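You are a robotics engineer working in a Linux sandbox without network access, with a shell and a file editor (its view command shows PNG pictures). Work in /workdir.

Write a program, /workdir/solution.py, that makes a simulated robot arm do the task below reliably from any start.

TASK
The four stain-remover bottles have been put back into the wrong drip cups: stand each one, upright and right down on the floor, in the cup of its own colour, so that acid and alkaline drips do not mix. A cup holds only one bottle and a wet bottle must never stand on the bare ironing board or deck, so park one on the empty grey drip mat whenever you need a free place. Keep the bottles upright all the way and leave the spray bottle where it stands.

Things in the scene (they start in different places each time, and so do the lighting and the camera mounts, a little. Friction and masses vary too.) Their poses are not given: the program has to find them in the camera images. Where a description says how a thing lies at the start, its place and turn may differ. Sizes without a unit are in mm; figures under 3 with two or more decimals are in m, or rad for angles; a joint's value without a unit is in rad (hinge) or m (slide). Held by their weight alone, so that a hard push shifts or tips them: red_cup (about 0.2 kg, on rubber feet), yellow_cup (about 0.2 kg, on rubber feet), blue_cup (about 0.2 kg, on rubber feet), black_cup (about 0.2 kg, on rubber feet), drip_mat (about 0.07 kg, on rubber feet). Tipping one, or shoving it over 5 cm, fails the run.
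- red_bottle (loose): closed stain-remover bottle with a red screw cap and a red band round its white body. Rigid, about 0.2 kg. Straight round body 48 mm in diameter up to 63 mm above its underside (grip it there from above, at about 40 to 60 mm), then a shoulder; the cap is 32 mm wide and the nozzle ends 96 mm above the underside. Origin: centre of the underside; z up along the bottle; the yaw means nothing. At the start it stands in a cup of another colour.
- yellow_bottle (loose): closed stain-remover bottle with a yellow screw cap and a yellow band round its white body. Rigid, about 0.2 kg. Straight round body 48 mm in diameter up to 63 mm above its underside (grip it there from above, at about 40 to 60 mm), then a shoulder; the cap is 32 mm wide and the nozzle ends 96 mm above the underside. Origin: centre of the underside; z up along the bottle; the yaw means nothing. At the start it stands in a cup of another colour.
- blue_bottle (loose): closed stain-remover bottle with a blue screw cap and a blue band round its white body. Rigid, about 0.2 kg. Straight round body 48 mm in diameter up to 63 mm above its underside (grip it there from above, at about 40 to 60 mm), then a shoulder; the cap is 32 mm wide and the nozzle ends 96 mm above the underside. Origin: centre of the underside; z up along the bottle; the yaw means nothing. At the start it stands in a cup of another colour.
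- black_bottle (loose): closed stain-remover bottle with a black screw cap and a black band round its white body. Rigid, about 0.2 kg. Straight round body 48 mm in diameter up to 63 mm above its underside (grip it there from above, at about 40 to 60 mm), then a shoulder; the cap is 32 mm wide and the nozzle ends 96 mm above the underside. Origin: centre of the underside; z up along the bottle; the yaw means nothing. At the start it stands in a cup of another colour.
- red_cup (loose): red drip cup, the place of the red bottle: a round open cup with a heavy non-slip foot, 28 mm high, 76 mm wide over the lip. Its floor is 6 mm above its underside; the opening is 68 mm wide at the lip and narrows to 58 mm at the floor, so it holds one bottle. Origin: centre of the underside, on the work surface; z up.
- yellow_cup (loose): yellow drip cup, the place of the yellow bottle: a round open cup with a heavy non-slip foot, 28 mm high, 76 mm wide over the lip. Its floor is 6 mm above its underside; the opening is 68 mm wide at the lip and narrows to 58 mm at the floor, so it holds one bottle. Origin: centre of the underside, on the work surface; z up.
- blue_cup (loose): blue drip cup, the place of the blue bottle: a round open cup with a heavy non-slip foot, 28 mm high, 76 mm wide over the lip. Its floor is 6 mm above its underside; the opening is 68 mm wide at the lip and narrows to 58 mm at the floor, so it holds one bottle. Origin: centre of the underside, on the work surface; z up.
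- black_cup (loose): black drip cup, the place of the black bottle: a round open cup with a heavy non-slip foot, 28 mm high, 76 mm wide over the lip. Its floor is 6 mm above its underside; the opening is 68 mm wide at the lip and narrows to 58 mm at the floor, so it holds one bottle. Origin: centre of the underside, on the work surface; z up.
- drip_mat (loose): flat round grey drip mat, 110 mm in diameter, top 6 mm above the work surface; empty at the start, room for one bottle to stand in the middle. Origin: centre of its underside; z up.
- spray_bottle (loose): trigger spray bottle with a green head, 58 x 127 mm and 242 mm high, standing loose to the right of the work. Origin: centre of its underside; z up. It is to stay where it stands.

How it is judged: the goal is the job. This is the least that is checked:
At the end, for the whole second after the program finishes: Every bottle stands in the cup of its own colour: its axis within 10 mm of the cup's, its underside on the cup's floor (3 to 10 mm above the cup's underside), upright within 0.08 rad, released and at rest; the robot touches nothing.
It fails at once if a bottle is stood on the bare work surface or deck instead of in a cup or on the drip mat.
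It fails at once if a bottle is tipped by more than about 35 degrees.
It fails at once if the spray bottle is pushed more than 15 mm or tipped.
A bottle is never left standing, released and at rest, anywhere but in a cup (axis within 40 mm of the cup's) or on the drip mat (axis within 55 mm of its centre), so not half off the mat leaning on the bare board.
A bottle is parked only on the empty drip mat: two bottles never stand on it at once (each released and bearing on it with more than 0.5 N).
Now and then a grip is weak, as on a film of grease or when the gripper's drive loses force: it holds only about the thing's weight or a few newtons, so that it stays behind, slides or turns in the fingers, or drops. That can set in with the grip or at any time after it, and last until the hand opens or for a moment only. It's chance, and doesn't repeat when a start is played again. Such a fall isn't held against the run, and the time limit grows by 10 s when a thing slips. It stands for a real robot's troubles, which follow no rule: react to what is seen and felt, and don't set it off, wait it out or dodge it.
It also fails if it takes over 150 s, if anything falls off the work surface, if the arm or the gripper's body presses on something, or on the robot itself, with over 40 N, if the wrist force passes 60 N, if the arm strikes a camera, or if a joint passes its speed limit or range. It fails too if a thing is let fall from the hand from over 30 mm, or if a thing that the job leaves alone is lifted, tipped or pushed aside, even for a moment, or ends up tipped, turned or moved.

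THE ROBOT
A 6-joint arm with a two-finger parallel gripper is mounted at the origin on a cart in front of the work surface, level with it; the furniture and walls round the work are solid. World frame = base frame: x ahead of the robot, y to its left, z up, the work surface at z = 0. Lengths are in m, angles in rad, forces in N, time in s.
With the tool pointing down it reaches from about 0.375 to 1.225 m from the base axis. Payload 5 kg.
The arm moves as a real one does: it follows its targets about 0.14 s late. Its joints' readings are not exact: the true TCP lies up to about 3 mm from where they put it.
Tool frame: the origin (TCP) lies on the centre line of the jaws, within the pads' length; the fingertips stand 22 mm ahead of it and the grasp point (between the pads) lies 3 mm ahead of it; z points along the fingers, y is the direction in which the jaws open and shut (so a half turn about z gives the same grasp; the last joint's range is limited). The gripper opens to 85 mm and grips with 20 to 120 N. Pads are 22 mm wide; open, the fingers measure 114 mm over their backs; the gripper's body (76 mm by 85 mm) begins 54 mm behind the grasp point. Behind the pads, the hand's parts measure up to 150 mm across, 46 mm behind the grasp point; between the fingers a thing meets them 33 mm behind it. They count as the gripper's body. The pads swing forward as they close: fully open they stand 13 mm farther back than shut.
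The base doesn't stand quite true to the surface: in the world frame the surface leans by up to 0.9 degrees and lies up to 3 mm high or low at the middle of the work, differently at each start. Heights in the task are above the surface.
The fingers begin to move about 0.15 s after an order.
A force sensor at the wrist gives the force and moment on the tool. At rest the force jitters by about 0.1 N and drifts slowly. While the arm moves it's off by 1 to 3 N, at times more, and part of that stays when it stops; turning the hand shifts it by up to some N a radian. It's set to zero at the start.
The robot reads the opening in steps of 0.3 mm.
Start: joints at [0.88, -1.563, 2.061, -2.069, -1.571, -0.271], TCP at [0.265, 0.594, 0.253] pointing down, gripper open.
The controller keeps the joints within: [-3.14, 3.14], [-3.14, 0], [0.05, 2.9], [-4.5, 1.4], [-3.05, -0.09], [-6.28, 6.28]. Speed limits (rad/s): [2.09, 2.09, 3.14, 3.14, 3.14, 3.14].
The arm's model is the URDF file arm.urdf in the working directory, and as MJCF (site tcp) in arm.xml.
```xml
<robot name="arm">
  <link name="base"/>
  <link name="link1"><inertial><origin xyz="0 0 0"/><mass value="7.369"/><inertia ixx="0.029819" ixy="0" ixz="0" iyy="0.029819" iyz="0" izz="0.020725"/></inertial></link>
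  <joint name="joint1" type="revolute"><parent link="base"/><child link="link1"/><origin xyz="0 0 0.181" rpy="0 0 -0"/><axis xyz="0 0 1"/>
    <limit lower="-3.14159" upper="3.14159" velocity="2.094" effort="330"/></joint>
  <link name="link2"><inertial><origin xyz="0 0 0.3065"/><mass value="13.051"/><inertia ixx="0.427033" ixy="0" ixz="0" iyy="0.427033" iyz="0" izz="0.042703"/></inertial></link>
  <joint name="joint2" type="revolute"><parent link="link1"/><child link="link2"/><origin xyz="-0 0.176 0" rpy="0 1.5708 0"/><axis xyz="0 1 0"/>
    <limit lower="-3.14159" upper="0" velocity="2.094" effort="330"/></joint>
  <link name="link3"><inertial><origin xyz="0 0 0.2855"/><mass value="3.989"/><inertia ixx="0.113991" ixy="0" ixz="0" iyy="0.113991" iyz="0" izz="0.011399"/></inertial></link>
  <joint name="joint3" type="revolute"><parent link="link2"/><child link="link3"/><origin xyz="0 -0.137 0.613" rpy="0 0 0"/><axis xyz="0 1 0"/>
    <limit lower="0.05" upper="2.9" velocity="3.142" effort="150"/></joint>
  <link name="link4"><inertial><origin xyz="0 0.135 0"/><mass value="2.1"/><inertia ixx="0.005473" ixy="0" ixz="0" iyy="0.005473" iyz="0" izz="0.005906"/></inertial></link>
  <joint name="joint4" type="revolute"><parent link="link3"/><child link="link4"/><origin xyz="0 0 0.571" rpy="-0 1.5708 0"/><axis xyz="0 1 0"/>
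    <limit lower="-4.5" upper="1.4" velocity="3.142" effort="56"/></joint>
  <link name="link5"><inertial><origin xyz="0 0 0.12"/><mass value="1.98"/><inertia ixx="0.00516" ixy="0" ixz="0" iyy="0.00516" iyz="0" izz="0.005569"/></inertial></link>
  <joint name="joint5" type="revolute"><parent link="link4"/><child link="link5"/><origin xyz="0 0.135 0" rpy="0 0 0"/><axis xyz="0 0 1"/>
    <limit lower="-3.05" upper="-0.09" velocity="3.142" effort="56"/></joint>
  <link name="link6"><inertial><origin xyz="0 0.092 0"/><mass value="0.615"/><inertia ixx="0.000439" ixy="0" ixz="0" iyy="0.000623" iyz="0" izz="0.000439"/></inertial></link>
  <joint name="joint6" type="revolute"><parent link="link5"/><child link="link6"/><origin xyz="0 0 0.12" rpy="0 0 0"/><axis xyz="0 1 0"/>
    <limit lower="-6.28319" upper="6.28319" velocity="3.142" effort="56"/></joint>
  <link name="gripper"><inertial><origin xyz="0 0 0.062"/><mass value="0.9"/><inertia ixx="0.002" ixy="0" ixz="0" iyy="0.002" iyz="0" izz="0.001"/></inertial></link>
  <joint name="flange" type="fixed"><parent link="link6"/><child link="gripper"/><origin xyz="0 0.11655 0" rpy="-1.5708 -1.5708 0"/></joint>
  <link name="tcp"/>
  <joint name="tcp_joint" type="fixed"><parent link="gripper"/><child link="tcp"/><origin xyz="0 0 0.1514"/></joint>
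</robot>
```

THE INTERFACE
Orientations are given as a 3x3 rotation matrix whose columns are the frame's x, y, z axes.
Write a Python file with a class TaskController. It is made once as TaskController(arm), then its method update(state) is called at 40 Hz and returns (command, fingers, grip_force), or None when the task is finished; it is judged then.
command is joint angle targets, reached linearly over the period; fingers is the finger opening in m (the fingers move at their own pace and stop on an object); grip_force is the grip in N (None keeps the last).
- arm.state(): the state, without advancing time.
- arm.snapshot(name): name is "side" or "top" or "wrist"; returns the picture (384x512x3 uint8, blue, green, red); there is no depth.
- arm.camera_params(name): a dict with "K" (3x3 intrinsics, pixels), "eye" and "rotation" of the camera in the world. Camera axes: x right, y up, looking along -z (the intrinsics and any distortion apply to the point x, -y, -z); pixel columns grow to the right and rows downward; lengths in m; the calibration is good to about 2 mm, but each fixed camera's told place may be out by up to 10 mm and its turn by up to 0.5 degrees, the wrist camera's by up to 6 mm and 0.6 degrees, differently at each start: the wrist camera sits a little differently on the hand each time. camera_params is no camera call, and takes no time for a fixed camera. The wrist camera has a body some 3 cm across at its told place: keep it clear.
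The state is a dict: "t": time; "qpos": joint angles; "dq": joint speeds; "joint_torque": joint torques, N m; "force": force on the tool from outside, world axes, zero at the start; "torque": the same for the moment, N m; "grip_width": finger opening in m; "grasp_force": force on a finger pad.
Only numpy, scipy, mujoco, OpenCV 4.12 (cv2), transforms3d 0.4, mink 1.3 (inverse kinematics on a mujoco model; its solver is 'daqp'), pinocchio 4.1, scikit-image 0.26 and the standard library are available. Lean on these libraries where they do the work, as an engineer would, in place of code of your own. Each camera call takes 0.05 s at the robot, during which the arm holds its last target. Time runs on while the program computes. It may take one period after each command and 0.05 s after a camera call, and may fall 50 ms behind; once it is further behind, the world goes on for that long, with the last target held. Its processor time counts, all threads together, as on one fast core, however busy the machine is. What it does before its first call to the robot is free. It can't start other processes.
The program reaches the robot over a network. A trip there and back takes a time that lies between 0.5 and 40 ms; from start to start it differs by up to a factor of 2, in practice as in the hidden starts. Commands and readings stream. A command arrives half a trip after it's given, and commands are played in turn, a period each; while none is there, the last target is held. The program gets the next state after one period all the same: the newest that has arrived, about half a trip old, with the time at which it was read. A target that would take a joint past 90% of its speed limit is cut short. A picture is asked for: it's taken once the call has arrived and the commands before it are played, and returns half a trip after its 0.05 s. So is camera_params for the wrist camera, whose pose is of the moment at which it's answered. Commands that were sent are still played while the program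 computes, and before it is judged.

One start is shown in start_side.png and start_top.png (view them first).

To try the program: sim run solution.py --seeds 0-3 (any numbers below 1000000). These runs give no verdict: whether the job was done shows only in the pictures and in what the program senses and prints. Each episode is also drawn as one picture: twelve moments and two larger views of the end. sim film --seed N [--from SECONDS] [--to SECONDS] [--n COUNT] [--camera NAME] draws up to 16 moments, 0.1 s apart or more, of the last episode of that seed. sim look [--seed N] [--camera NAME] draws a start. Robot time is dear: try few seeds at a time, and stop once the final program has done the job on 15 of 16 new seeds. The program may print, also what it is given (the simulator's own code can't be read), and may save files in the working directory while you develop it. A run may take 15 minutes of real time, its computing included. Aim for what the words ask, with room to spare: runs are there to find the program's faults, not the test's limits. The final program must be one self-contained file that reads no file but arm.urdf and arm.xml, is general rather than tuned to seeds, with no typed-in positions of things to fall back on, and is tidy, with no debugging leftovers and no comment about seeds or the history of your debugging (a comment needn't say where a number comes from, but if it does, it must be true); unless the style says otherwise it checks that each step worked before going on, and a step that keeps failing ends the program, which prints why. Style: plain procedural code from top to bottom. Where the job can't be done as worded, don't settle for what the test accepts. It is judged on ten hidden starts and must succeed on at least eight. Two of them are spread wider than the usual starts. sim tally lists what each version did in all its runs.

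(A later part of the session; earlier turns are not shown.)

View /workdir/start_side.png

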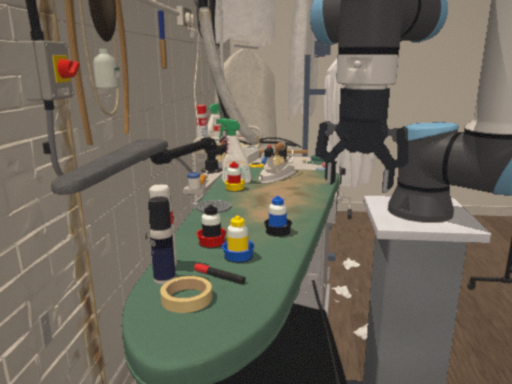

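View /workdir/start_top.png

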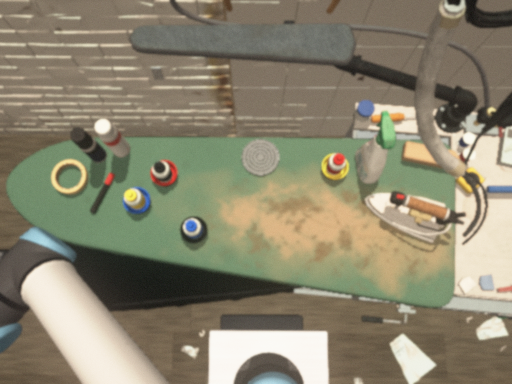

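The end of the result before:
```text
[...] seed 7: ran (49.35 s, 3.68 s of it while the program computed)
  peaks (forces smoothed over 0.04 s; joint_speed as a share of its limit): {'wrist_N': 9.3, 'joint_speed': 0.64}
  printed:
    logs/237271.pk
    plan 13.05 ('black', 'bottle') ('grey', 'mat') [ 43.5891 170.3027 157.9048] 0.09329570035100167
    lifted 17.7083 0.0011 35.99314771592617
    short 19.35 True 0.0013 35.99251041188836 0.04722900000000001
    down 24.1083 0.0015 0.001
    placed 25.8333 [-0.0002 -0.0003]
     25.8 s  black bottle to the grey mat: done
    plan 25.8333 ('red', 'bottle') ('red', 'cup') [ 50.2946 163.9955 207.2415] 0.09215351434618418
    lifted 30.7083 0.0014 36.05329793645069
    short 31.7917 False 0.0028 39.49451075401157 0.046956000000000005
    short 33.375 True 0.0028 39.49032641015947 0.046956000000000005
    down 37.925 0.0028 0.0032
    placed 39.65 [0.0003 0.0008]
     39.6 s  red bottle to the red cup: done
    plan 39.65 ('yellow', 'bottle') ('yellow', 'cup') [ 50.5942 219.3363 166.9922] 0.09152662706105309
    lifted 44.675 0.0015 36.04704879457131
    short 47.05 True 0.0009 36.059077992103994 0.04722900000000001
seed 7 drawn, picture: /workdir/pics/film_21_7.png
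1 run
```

```bash
cd /workdir; cat > part_fault2.py <<'E'
_TC2 = TaskController
class TaskController(_TC2):
    def __init__(s, arm):
        super().__init__(arm); s.grips=0; s.prev=OPEN; s.on=False
    def update(s, st):
        if s.on and s.run.fingers==SHUT: st=dict(st,grasp_force=10.)
        r = super().update(st)
        if r is None or s.grips==3: return None
        if s.run.fingers==SHUT and s.prev==OPEN: s.grips+=1; s.start=s.run.pose.copy(); s.on=False
        s.prev=s.run.fingers
        if s.grips in (1,2) and s.run.fingers==SHUT:
            s.on|=np.linalg.norm(s.run.pose[:3]-s.start[:3])>(0.01,0.05)[s.grips-1]
        return r
E
cat dev.py part_fault2.py > fault.py; sim run fault.py --seeds 7
```

```text
seed 7: ran (44.53 s, 3.6 s of it while the program computed)
  peaks (forces smoothed over 0.04 s; joint_speed as a share of its limit): {'wrist_N': 11.95, 'joint_speed': 0.64}
  printed:
    logs/237271.pk
    plan 13.1833 ('black', 'bottle') ('grey', 'mat') [ 43.5891 170.3027 157.9048] 0.09332578308323373
    lifted 17.8333 0.0013 10.0
     22.7 s  black bottle to the grey mat: the grip gave way as it was lifted
    plan 22.6833 ('black', 'bottle') ('grey', 'mat') [ 43.2622 170.1793 156.526 ] 0.09212311590593551
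    lifted 26.825 0.0012 35.99371714750305
    short 28.275 False 0.0012 10.0 0.04722900000000001
    short 29.4833 True 0.0013 10.0 0.04722900000000001
    short 30.5167 True 0.0014 10.0 0.04722900000000001
    short 31.7167 True 0.0014 10.0 0.04722900000000001
    short 32.9083 True 0.0009 10.0 0.04722900000000001
    short 34.1167 True 0.0014 10.0 0.04722900000000001
    down 38.1667 0.0015 0.0011
    placed 39.8917 [-0.0001 -0.0004]
     39.9 s  black bottle to the grey mat: done
    plan 39.8917 ('red', 'bottle') ('red', 'cup') [ 50.1325 170.519  209.947 ] 0.09236502364067867
seed 7 drawn, picture: /workdir/pics/film_22_7.png
1 run
```

```bash
cd /workdir; md5sum solution.py; sim run solution.py --seeds 1000-1003 | tee d1/f1.txt
cat > ends.py <<'E'
import sys,re,cv2,numpy as np
fs=re.findall(r'seed (\d+) drawn, picture: (\S+)',open(sys.argv[1]).read()); out=[]
for s,f in fs:
    im=cv2.imread(f); top=cv2.resize(im[780:1020,680:1100],(630,360),interpolation=cv2.INTER_CUBIC); side=cv2.resize(im[510:650,940:1120],(463,360),interpolation=cv2.INTER_CUBIC); w=cv2.resize(im[675:,:600],(480,360))
    out.append(cv2.putText(np.hstack([top,side,w]),s,(5,25),0,.9,(255,0,255),2))
cv2.imwrite('m.png',np.vstack(out))
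E
python ends.py d1/f1.txt
```

View /workdir/m.png

```text
8ef5fa2fc3c8fa6b2f26abca63db6e1c  solution.py
seed 1000: ran (94.98 s, 6.45 s of it while the program computed)
  peaks (forces smoothed over 0.04 s; joint_speed as a share of its limit): {'wrist_N': 13.79, 'joint_speed': 0.64}
  printed:
     26.8 s  black bottle to the grey mat: done
     34.4 s  red bottle to the red cup: the grip gave way as it was lifted
     47.9 s  red bottle to the red cup: done
     61.1 s  yellow bottle to the yellow cup: done
     74.5 s  blue bottle to the blue cup: done
     93.5 s  black bottle to the black cup: done
    Every bottle stands in the cup of its own colour.
seed 1001: ran (109.0 s, 7.54 s of it while the program computed)
  peaks (forces smoothed over 0.04 s; joint_speed as a share of its limit): {'wrist_N': 9.66, 'joint_speed': 0.64}
  printed:
     26.2 s  red bottle to the grey mat: done
     48.7 s  black bottle to the black cup: done
     64.8 s  red bottle to the red cup: done
     78.8 s  blue bottle to the grey mat: done
     93.0 s  yellow bottle to the yellow cup: done
    107.6 s  blue bottle to the blue cup: done
    Every bottle stands in the cup of its own colour.
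seed 1002: ran (85.32 s, 5.46 s of it while the program computed)
  peaks (forces smoothed over 0.04 s; joint_speed as a share of its limit): {'wrist_N': 13.32, 'joint_speed': 0.64}
  printed:
     25.8 s  black bottle to the grey mat: done
     39.4 s  red bottle to the red cup: done
     53.9 s  yellow bottle to the yellow cup: done
     68.3 s  blue bottle to the blue cup: done
     83.9 s  black bottle to the black cup: done
    Every bottle stands in the cup of its own colour.
seed 1003: ran (96.72 s, 6.22 s of it while the program computed)
  peaks (forces smoothed over 0.04 s; joint_speed as a share of its limit): {'wrist_N': 12.85, 'joint_speed': 0.64}
  printed:
     26.6 s  blue bottle to the grey mat: done
     44.2 s  black bottle to the black cup: done
     57.2 s  red bottle to the red cup: done
     66.7 s  yellow bottle to the yellow cup: the grip gave way as it was lifted
     80.8 s  yellow bottle to the yellow cup: done
     95.3 s  blue bottle to the blue cup: done
    Every bottle stands in the cup of its own colour.
seed 1000 drawn, picture: /workdir/pics/film_26_1000.png
seed 1001 drawn, picture: /workdir/pics/film_26_1001.png
seed 1002 drawn, picture: /workdir/pics/film_26_1002.png
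seed 1003 drawn, picture: /workdir/pics/film_26_1003.png
4 run
```

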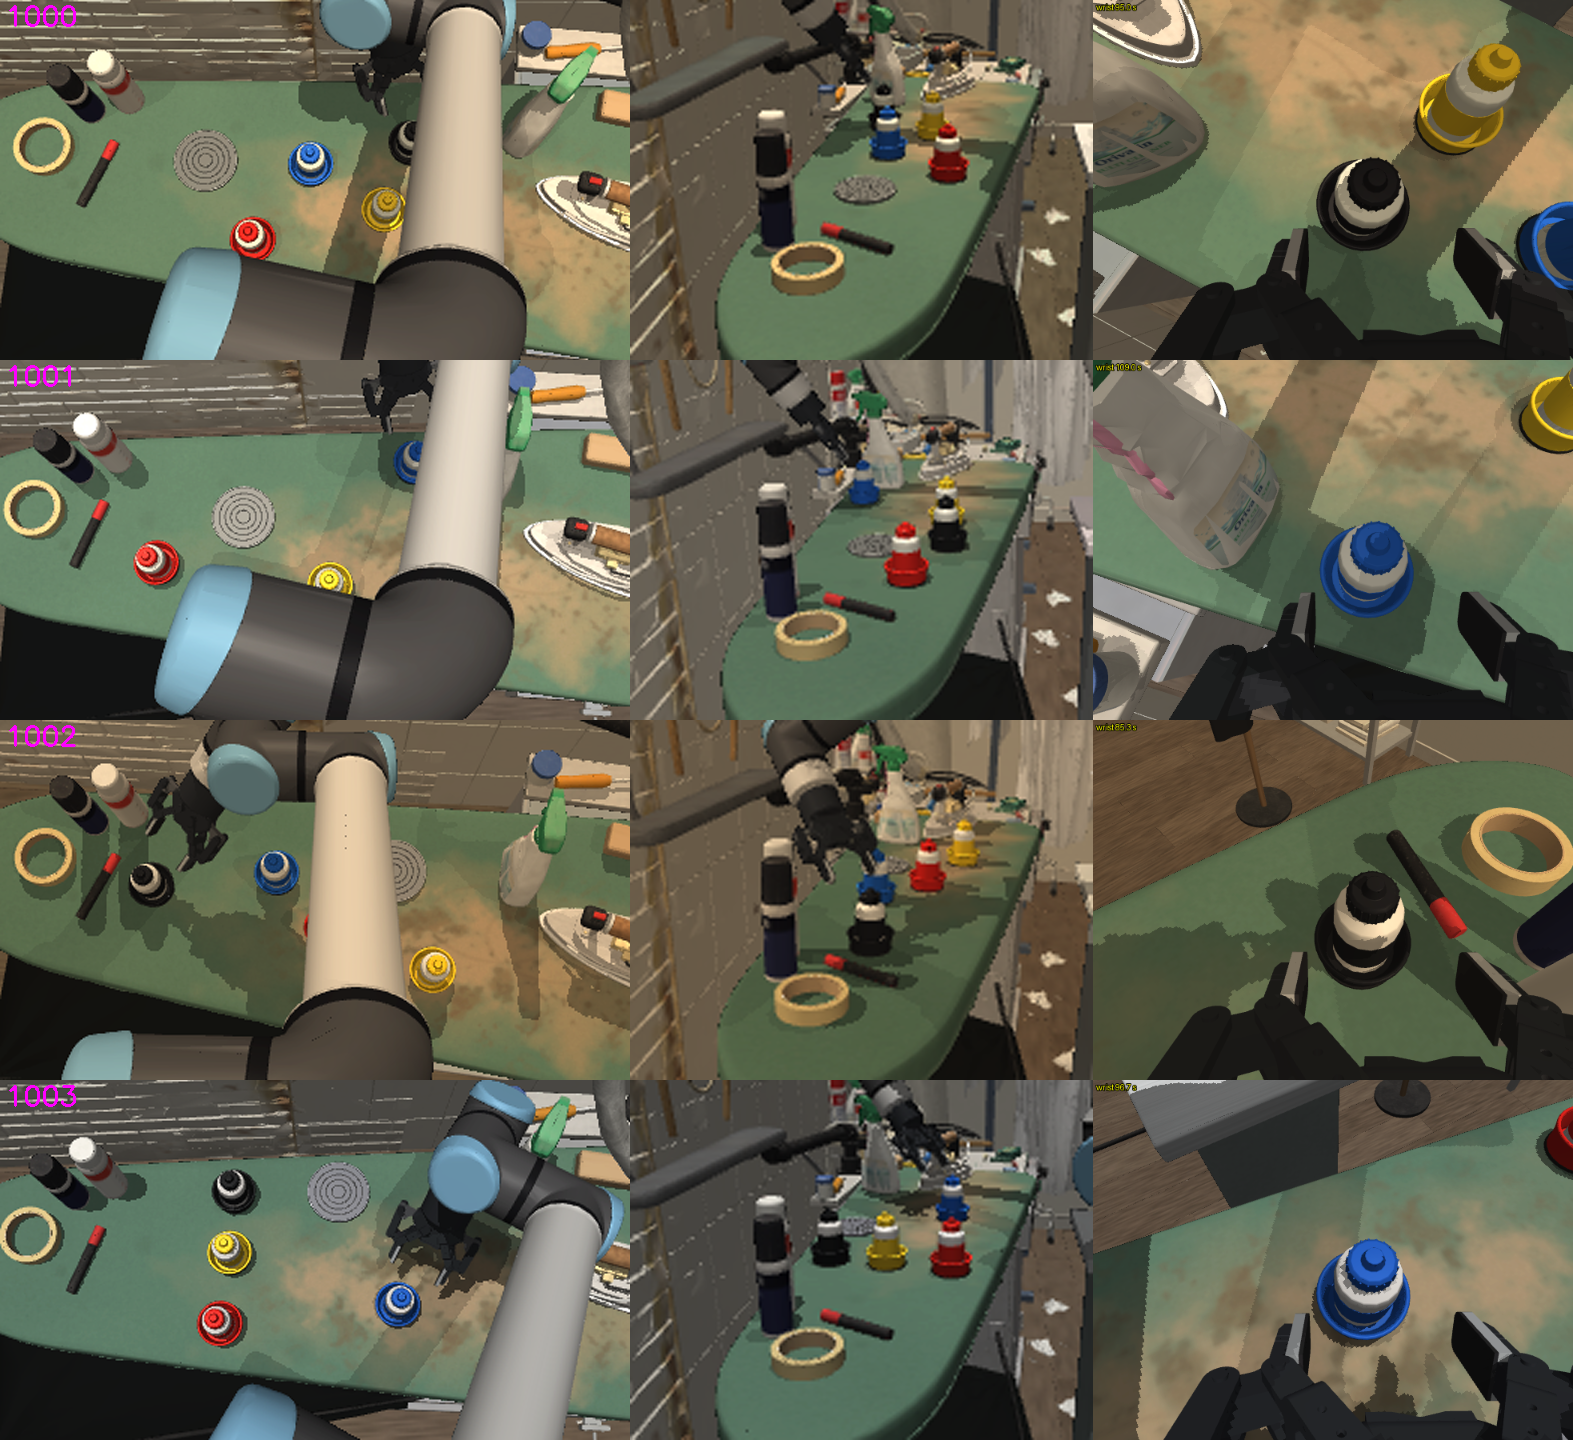

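```bash
cd /workdir; sim run solution.py --seeds 1004-1009 | tee d1/f2.txt | grep -v drawn; python ends.py d1/f2.txt
```

View /workdir/m.png

```text
seed 1004: ran (91.14 s, 6.04 s of it while the program computed)
  peaks (forces smoothed over 0.04 s; joint_speed as a share of its limit): {'wrist_N': 12.04, 'joint_speed': 0.64}
  printed:
     19.8 s  red bottle to the grey mat: the grip gave way as it was lifted
     32.5 s  red bottle to the grey mat: done
     47.1 s  yellow bottle to the yellow cup: done
     61.2 s  blue bottle to the blue cup: done
     75.9 s  black bottle to the black cup: done
     89.7 s  red bottle to the red cup: done
    Every bottle stands in the cup of its own colour.
seed 1005: ran (95.37 s, 6.41 s of it while the program computed)
  peaks (forces smoothed over 0.04 s; joint_speed as a share of its limit): {'wrist_N': 12.45, 'joint_speed': 0.64}
  printed:
     25.8 s  black bottle to the grey mat: done
     38.8 s  red bottle to the red cup: done
     52.0 s  black bottle to the black cup: done
     66.0 s  yellow bottle to the grey mat: done
     79.7 s  blue bottle to the blue cup: done
     94.0 s  yellow bottle to the yellow cup: done
    Every bottle stands in the cup of its own colour.
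seed 1006: ran (93.87 s, 6.45 s of it while the program computed)
  peaks (forces smoothed over 0.04 s; joint_speed as a share of its limit): {'wrist_N': 9.74, 'joint_speed': 0.64}
  printed:
     25.6 s  blue bottle to the grey mat: done
     38.5 s  yellow bottle to the yellow cup: done
     51.0 s  blue bottle to the blue cup: done
     64.4 s  black bottle to the grey mat: done
     78.2 s  red bottle to the red cup: done
     92.5 s  black bottle to the black cup: done
    Every bottle stands in the cup of its own colour.
seed 1007: ran (103.91 s, 6.63 s of it while the program computed)
  peaks (forces smoothed over 0.04 s; joint_speed as a share of its limit): {'wrist_N': 13.27, 'joint_speed': 0.64}
  printed:
     21.4 s  black bottle to the grey mat: the grip gave way as it was lifted
     29.9 s  black bottle to the grey mat: the grip gave way as it was lifted
     42.4 s  black bottle to the grey mat: done
     57.2 s  red bottle to the red cup: done
     70.6 s  yellow bottle to the yellow cup: done
     87.4 s  blue bottle to the blue cup: done
    102.5 s  black bottle to the black cup: done
    Every bottle stands in the cup of its own colour.
seed 1008: ran (99.58 s, 6.31 s of it while the program computed)
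  peaks (forces smoothed over 0.04 s; joint_speed as a share of its limit): {'wrist_N': 14.35, 'joint_speed': 0.64}
  printed:
     26.3 s  black bottle to the grey mat: done
     42.2 s  red bottle to the red cup: done
     56.1 s  black bottle to the black cup: done
     70.5 s  blue bottle to the grey mat: done
     83.7 s  yellow bottle to the yellow cup: done
     98.2 s  blue bottle to the blue cup: done
    Every bottle stands in the cup of its own colour.
seed 1009: ran (92.07 s, 5.54 s of it while the program computed)
  peaks (forces smoothed over 0.04 s; joint_speed as a share of its limit): {'wrist_N': 13.78, 'joint_speed': 0.64}
  printed:
     26.6 s  yellow bottle to the grey mat: done
     42.7 s  blue bottle to the blue cup: done
     59.4 s  black bottle to the black cup: done
     76.5 s  red bottle to the red cup: done
     90.6 s  yellow bottle to the yellow cup: done
    Every bottle stands in the cup of its own colour.
6 run
```

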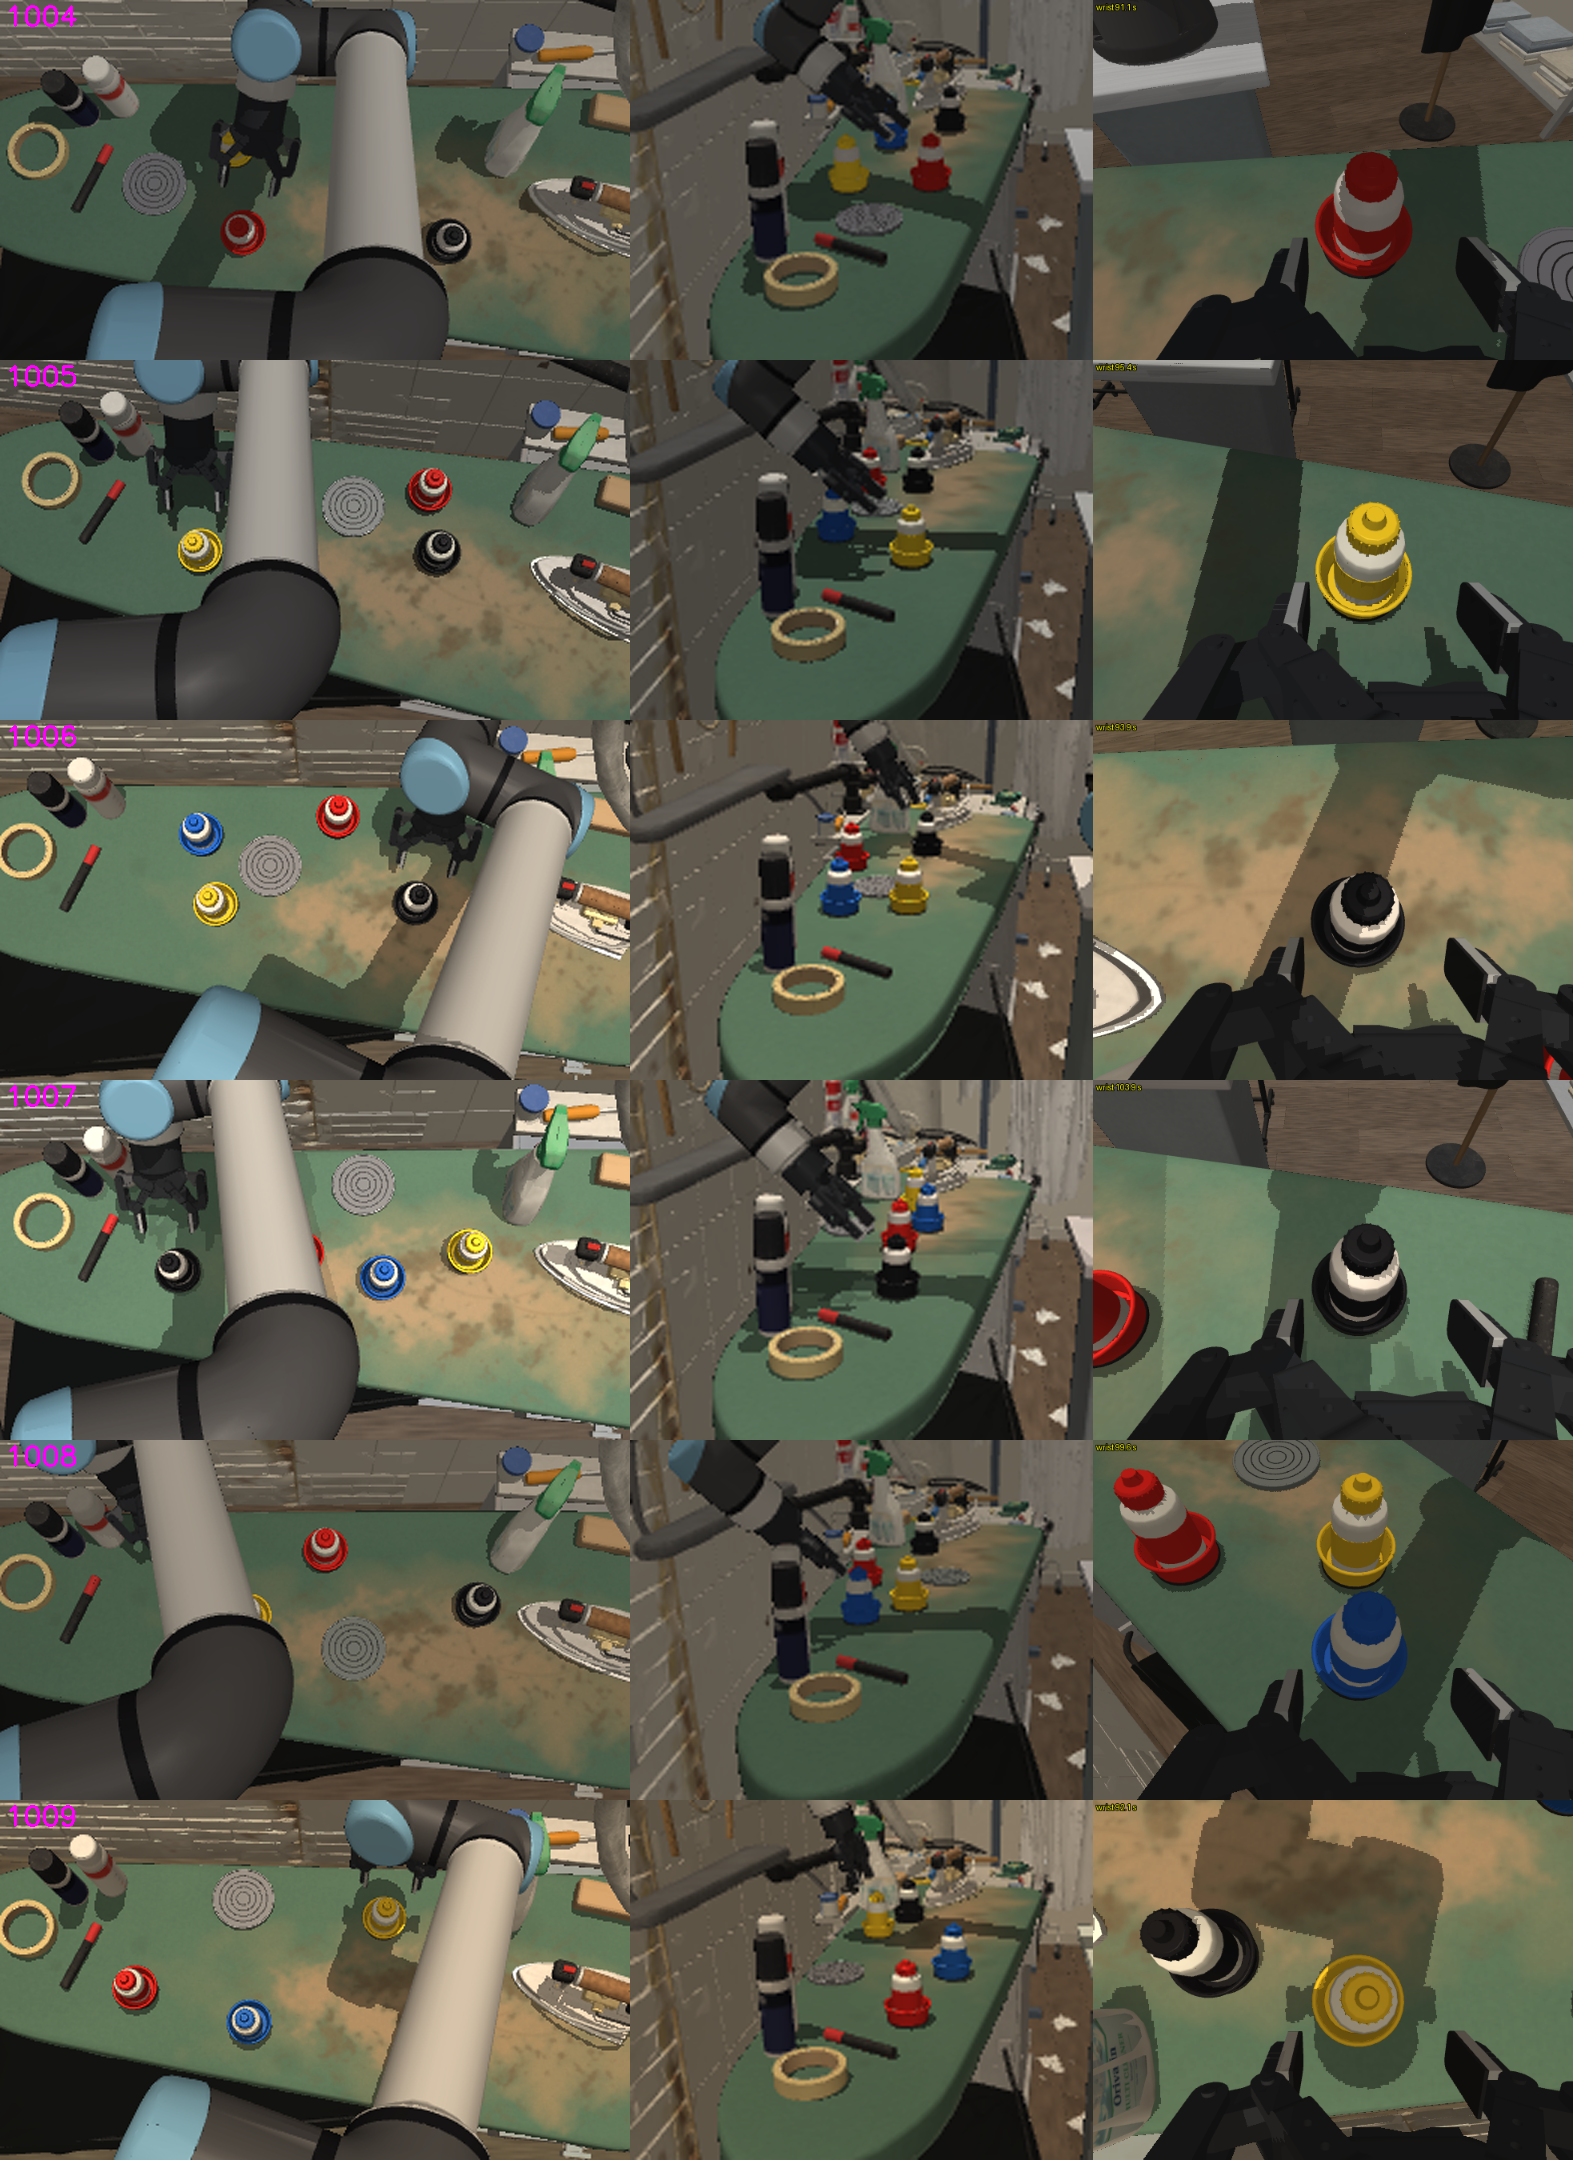

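```bash
cd /workdir; sim run solution.py --seeds 1010-1015 | tee d1/f3.txt | grep -v drawn; python ends.py d1/f3.txt; sim tally
```

View /workdir/m.png

```text
seed 1010: ran (85.63 s, 5.58 s of it while the program computed)
  peaks (forces smoothed over 0.04 s; joint_speed as a share of its limit): {'wrist_N': 10.32, 'joint_speed': 0.64}
  printed:
     26.4 s  red bottle to the grey mat: done
     39.7 s  yellow bottle to the yellow cup: done
     55.0 s  blue bottle to the blue cup: done
     69.5 s  black bottle to the black cup: done
     84.2 s  red bottle to the red cup: done
    Every bottle stands in the cup of its own colour.
seed 1011: ran (93.82 s, 6.04 s of it while the program computed)
  peaks (forces smoothed over 0.04 s; joint_speed as a share of its limit): {'wrist_N': 12.21, 'joint_speed': 0.64}
  printed:
     26.0 s  yellow bottle to the grey mat: done
     39.9 s  blue bottle to the blue cup: done
     47.9 s  black bottle to the black cup: the grip gave way as it was lifted
     64.1 s  black bottle to the black cup: done
     78.5 s  red bottle to the red cup: done
     92.4 s  yellow bottle to the yellow cup: done
    Every bottle stands in the cup of its own colour.
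seed 1012: ran (108.3 s, 7.38 s of it while the program computed)
  peaks (forces smoothed over 0.04 s; joint_speed as a share of its limit): {'wrist_N': 10.71, 'joint_speed': 0.64}
  printed:
     26.6 s  red bottle to the grey mat: done
     44.9 s  black bottle to the black cup: done
     62.2 s  red bottle to the red cup: done
     77.2 s  blue bottle to the grey mat: done
     93.0 s  yellow bottle to the yellow cup: done
    106.9 s  blue bottle to the blue cup: done
    Every bottle stands in the cup of its own colour.
seed 1013: ran (88.57 s, 5.63 s of it while the program computed)
  peaks (forces smoothed over 0.04 s; joint_speed as a share of its limit): {'wrist_N': 14.52, 'joint_speed': 0.64}
  printed:
     25.6 s  blue bottle to the grey mat: done
     41.3 s  black bottle to the black cup: done
     57.8 s  red bottle to the red cup: done
     73.2 s  yellow bottle to the yellow cup: done
     87.1 s  blue bottle to the blue cup: done
    Every bottle stands in the cup of its own colour.
seed 1014: ran (94.01 s, 6.1 s of it while the program computed)
  peaks (forces smoothed over 0.04 s; joint_speed as a share of its limit): {'wrist_N': 12.6, 'joint_speed': 0.64}
  printed:
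     25.8 s  yellow bottle to the grey mat: done
     39.4 s  blue bottle to the blue cup: done
     49.2 s  black bottle to the black cup: the grip gave way as it was lifted
     62.2 s  black bottle to the black cup: done
     77.2 s  red bottle to the red cup: done
     92.6 s  yellow bottle to the yellow cup: done
    Every bottle stands in the cup of its own colour.
seed 1015: ran (95.87 s, 6.48 s of it while the program computed)
  peaks (forces smoothed over 0.04 s; joint_speed as a share of its limit): {'wrist_N': 14.15, 'joint_speed': 0.64}
  printed:
     25.9 s  red bottle to the grey mat: done
     39.0 s  black bottle to the black cup: done
     52.0 s  red bottle to the red cup: done
     65.5 s  yellow bottle to the grey mat: done
     78.9 s  blue bottle to the blue cup: done
     94.4 s  yellow bottle to the yellow cup: done
    Every bottle stands in the cup of its own colour.
6 run
versions 1-3: 3 runs
version 4, probe3.py: 3 runs, on seeds 2-4; peak wrist force 1 N, highest fall 0 mm, largest shift of a thing to be left alone 0 mm
version 5, probe3.py: 1 runs, on seeds 1; peak wrist force 2 N, highest fall 0 mm, largest shift of a thing to be left alone 0 mm
version 6, probe.py: 1 runs, on seeds 20; peak wrist force 4 N, highest fall 0 mm, largest shift of a thing to be left alone 0 mm
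version 7, dev.py: 1 runs, on seeds 1; peak wrist force 28 N, highest fall 0 mm, largest shift of a thing to be left alone 0 mm
version 8, dev.py: 4 runs, on seeds 5-8; peak wrist force 16 N, highest fall 27 mm, largest shift of a thing to be left alone 0 mm
version 9, fault.py: 1 runs, on seeds 1; peak wrist force 10 N, highest fall 25 mm, largest shift of a thing to be left alone 0 mm
version 10, fault.py: 1 runs, on seeds 1; peak wrist force 9 N, highest fall 16 mm, largest shift of a thing to be left alone 0 mm
version 11, fault.py: 1 runs, on seeds 1; peak wrist force 16 N, highest fall 26 mm, largest shift of a thing to be left alone 0 mm
version 12, dev.py: 4 runs, on seeds 5,25,39,41; peak wrist force 22 N, highest fall 0 mm, largest shift of a thing to be left alone 1 mm
version 13, fault.py: 1 runs, on seeds 7; peak wrist force 9 N, highest fall 0 mm, largest shift of a thing to be left alone 0 mm
version 14, fault.py: 1 runs, on seeds 7; peak wrist force 12 N, highest fall 0 mm, largest shift of a thing to be left alone 0 mm
version 15, solution.py as it stands: 16 runs, on seeds 1000-1015; peak wrist force 14 N, highest fall 0 mm, largest shift of a thing to be left alone 1 mm
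```

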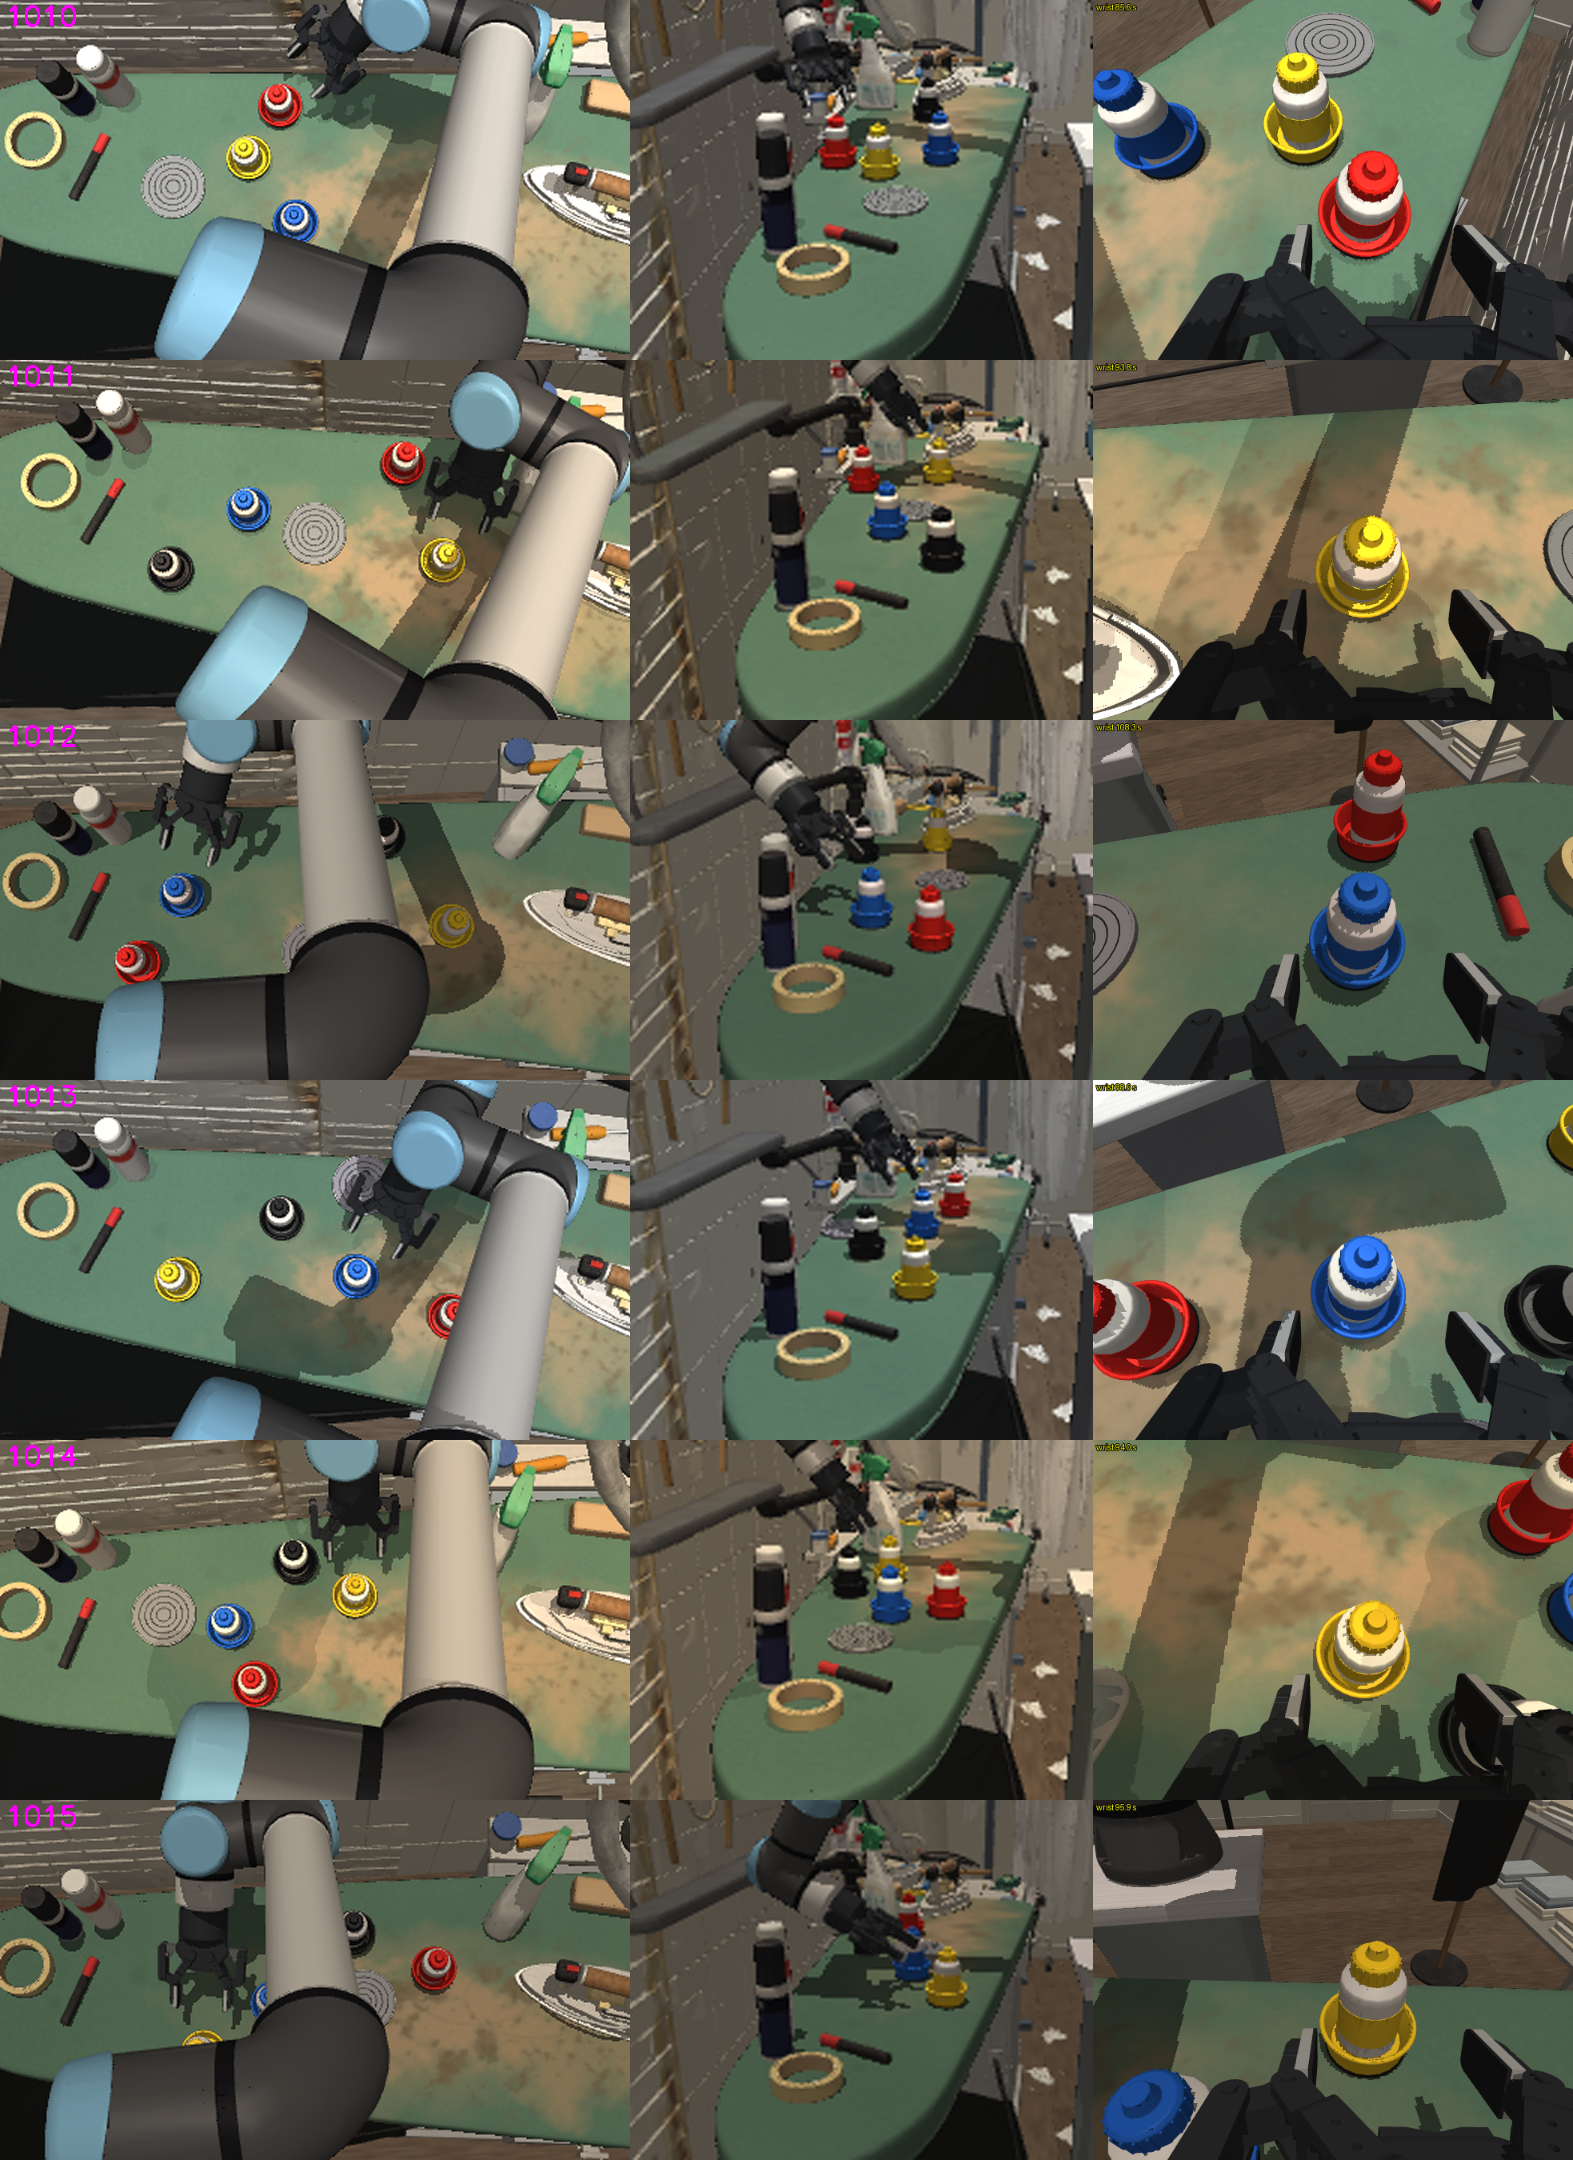

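```bash
cd /workdir; cat > shift.py <<'E'
import subprocess,cv2,numpy as np
for s in [5,25,39,41]+list(range(1000,1016)):
    p=subprocess.run(f'sim film --seed {s} --n 4 --camera top',shell=True,capture_output=True,text=True).stdout.split()[-1]
    im=cv2.imread(p); h,w=im.shape[0]//2,im.shape[1]//2
    T=[im[i*h:(i+1)*h,j*w:(j+1)*w].astype(float) for i in (0,1) for j in (0,1)]; out=[]
    for t in T:
        b,g,r=t[...,0],t[...,1],t[...,2]; m=((g-np.maximum(r,b))/(g+1)>.3)&(g>50); m[:,:int(w*.6)]=0; m[int(h*.55):]=0
        n,l,st,c=cv2.connectedComponentsWithStats(m.astype(np.uint8)); k=1+st[1:,4].argmax() if n>1 else 0; out.append((st[k,4],*c[k].round(2)))
    print(s,' '.join('%d@(%.2f,%.2f)'%o for o in out))
E
python shift.py; md5sum solution.py
```

```text
5 152@(442.61,148.37) 152@(442.61,148.37) 152@(442.61,148.37) 152@(442.61,148.37)
25 409@(449.91,141.14) 409@(449.91,141.14) 409@(449.91,141.14) 409@(449.91,141.14)
39 365@(429.57,209.41) 365@(429.57,209.41) 365@(429.57,209.41) 365@(429.57,209.41)
41 458@(452.05,158.62) 458@(452.05,158.62) 147@(457.25,165.24) 457@(452.05,158.63)
1000 195@(454.97,163.45) 194@(454.90,163.48) 81@(460.52,163.14) 195@(454.97,163.45)
1001 442@(425.00,148.22) 442@(425.00,148.22) 371@(424.52,152.06) 339@(425.32,151.90)
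1002 261@(444.57,176.26) 79@(447.78,158.61) 261@(444.57,176.26) 261@(444.57,176.26)
1003 115@(440.06,147.23) 115@(440.06,147.23) 115@(440.06,147.23) 115@(440.06,147.23)
1004 244@(440.78,172.51) 244@(440.78,172.51) 244@(440.78,172.51) 244@(440.78,172.51)
1005 150@(459.92,168.49) 150@(459.92,168.49) 150@(459.92,168.49) 150@(459.92,168.49)
1006 452@(440.60,150.27) 452@(440.60,150.27) 452@(440.60,150.27) 75@(442.48,130.56)
1007 465@(448.65,146.73) 465@(448.65,146.73) 466@(448.67,146.73) 467@(448.66,146.77)
1008 332@(448.06,144.27) 332@(448.06,144.27) 331@(448.06,144.25) 332@(448.06,144.27)
1009 330@(434.42,138.71) 331@(434.40,138.74) 59@(436.20,117.36) 60@(441.47,149.38)
1010 264@(448.84,146.91) 262@(448.81,146.97) 271@(449.15,147.33) 270@(449.26,147.35)
1011 319@(454.76,154.11) 318@(454.77,154.14) 318@(454.77,154.14) 38@(463.05,132.32)
1012 413@(451.60,144.92) 414@(451.61,144.90) 414@(451.61,144.90) 414@(451.61,144.90)
1013 223@(457.33,150.18) 223@(457.26,150.13) 223@(457.26,150.13) 98@(458.66,137.96)
1014 220@(420.74,152.90) 221@(420.78,152.90) 221@(420.78,152.90) 221@(420.78,152.90)
1015 308@(441.42,147.93) 308@(441.38,147.96) 308@(441.38,147.96) 320@(441.70,147.72)
8ef5fa2fc3c8fa6b2f26abca63db6e1c  solution.py
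```

```bash
cd /workdir; cat > shift2.py <<'E'
import subprocess,cv2,numpy as np
crops=[]
for t0 in (0,22,44,66):
    p=subprocess.run(f'sim film --seed 1010 --from {t0} --to {t0+19} --n 4 --camera top',shell=True,capture_output=True,text=True).stdout.split()[-1]
    im=cv2.imread(p); h,w=im.shape[0]//2,im.shape[1]//2
    for i in (0,1):
        for j in (0,1): crops.append(im[i*h:(i+1)*h,j*w:(j+1)*w][115:225,390:480])
big=[cv2.resize(c,None,fx=2.5,fy=2.5,interpolation=cv2.INTER_NEAREST) for c in crops]
d=[cv2.resize(np.clip(cv2.absdiff(c,crops[0])*3.,0,255).astype(np.uint8),None,fx=2.5,fy=2.5,interpolation=cv2.INTER_NEAREST) for c in crops]
cv2.imwrite('m.png',np.vstack([np.hstack(big[:8]),np.hstack(d[:8]),np.hstack(big[8:]),np.hstack(d[8:])]))
E
python shift2.py
```

View /workdir/m.png

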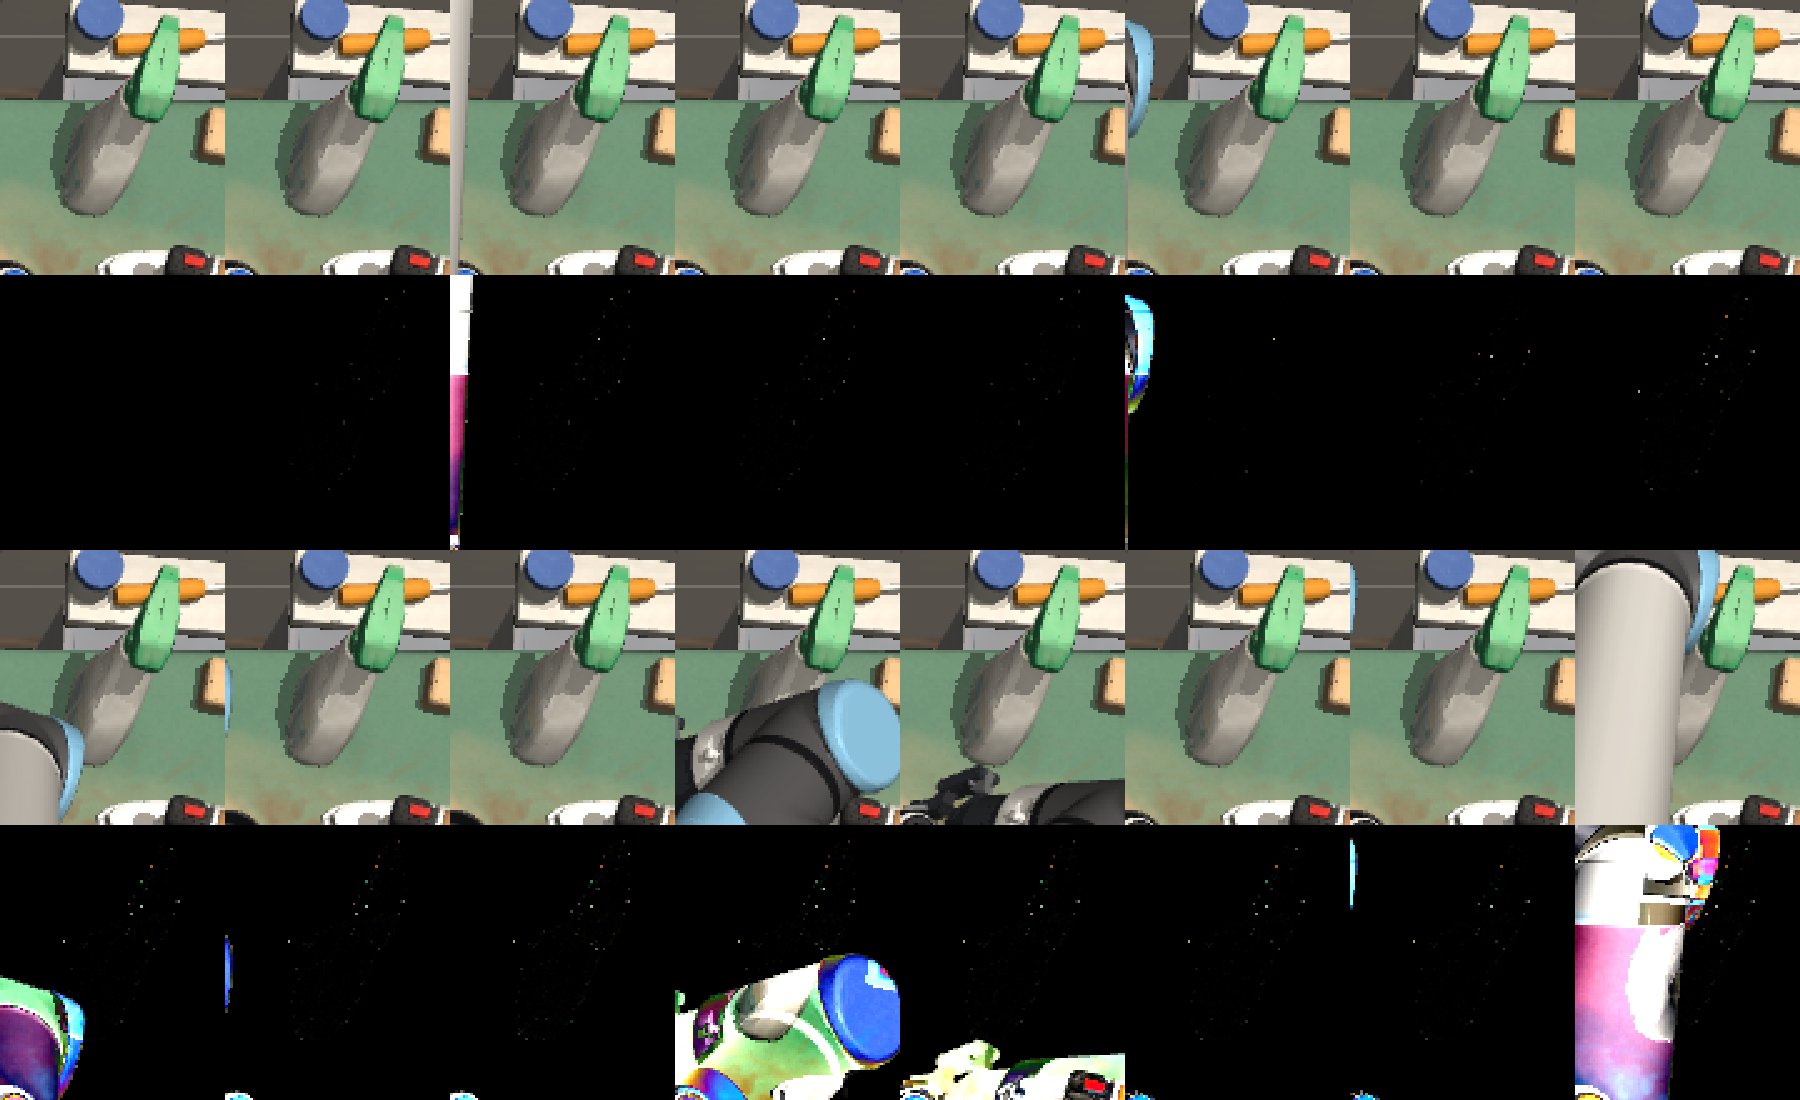

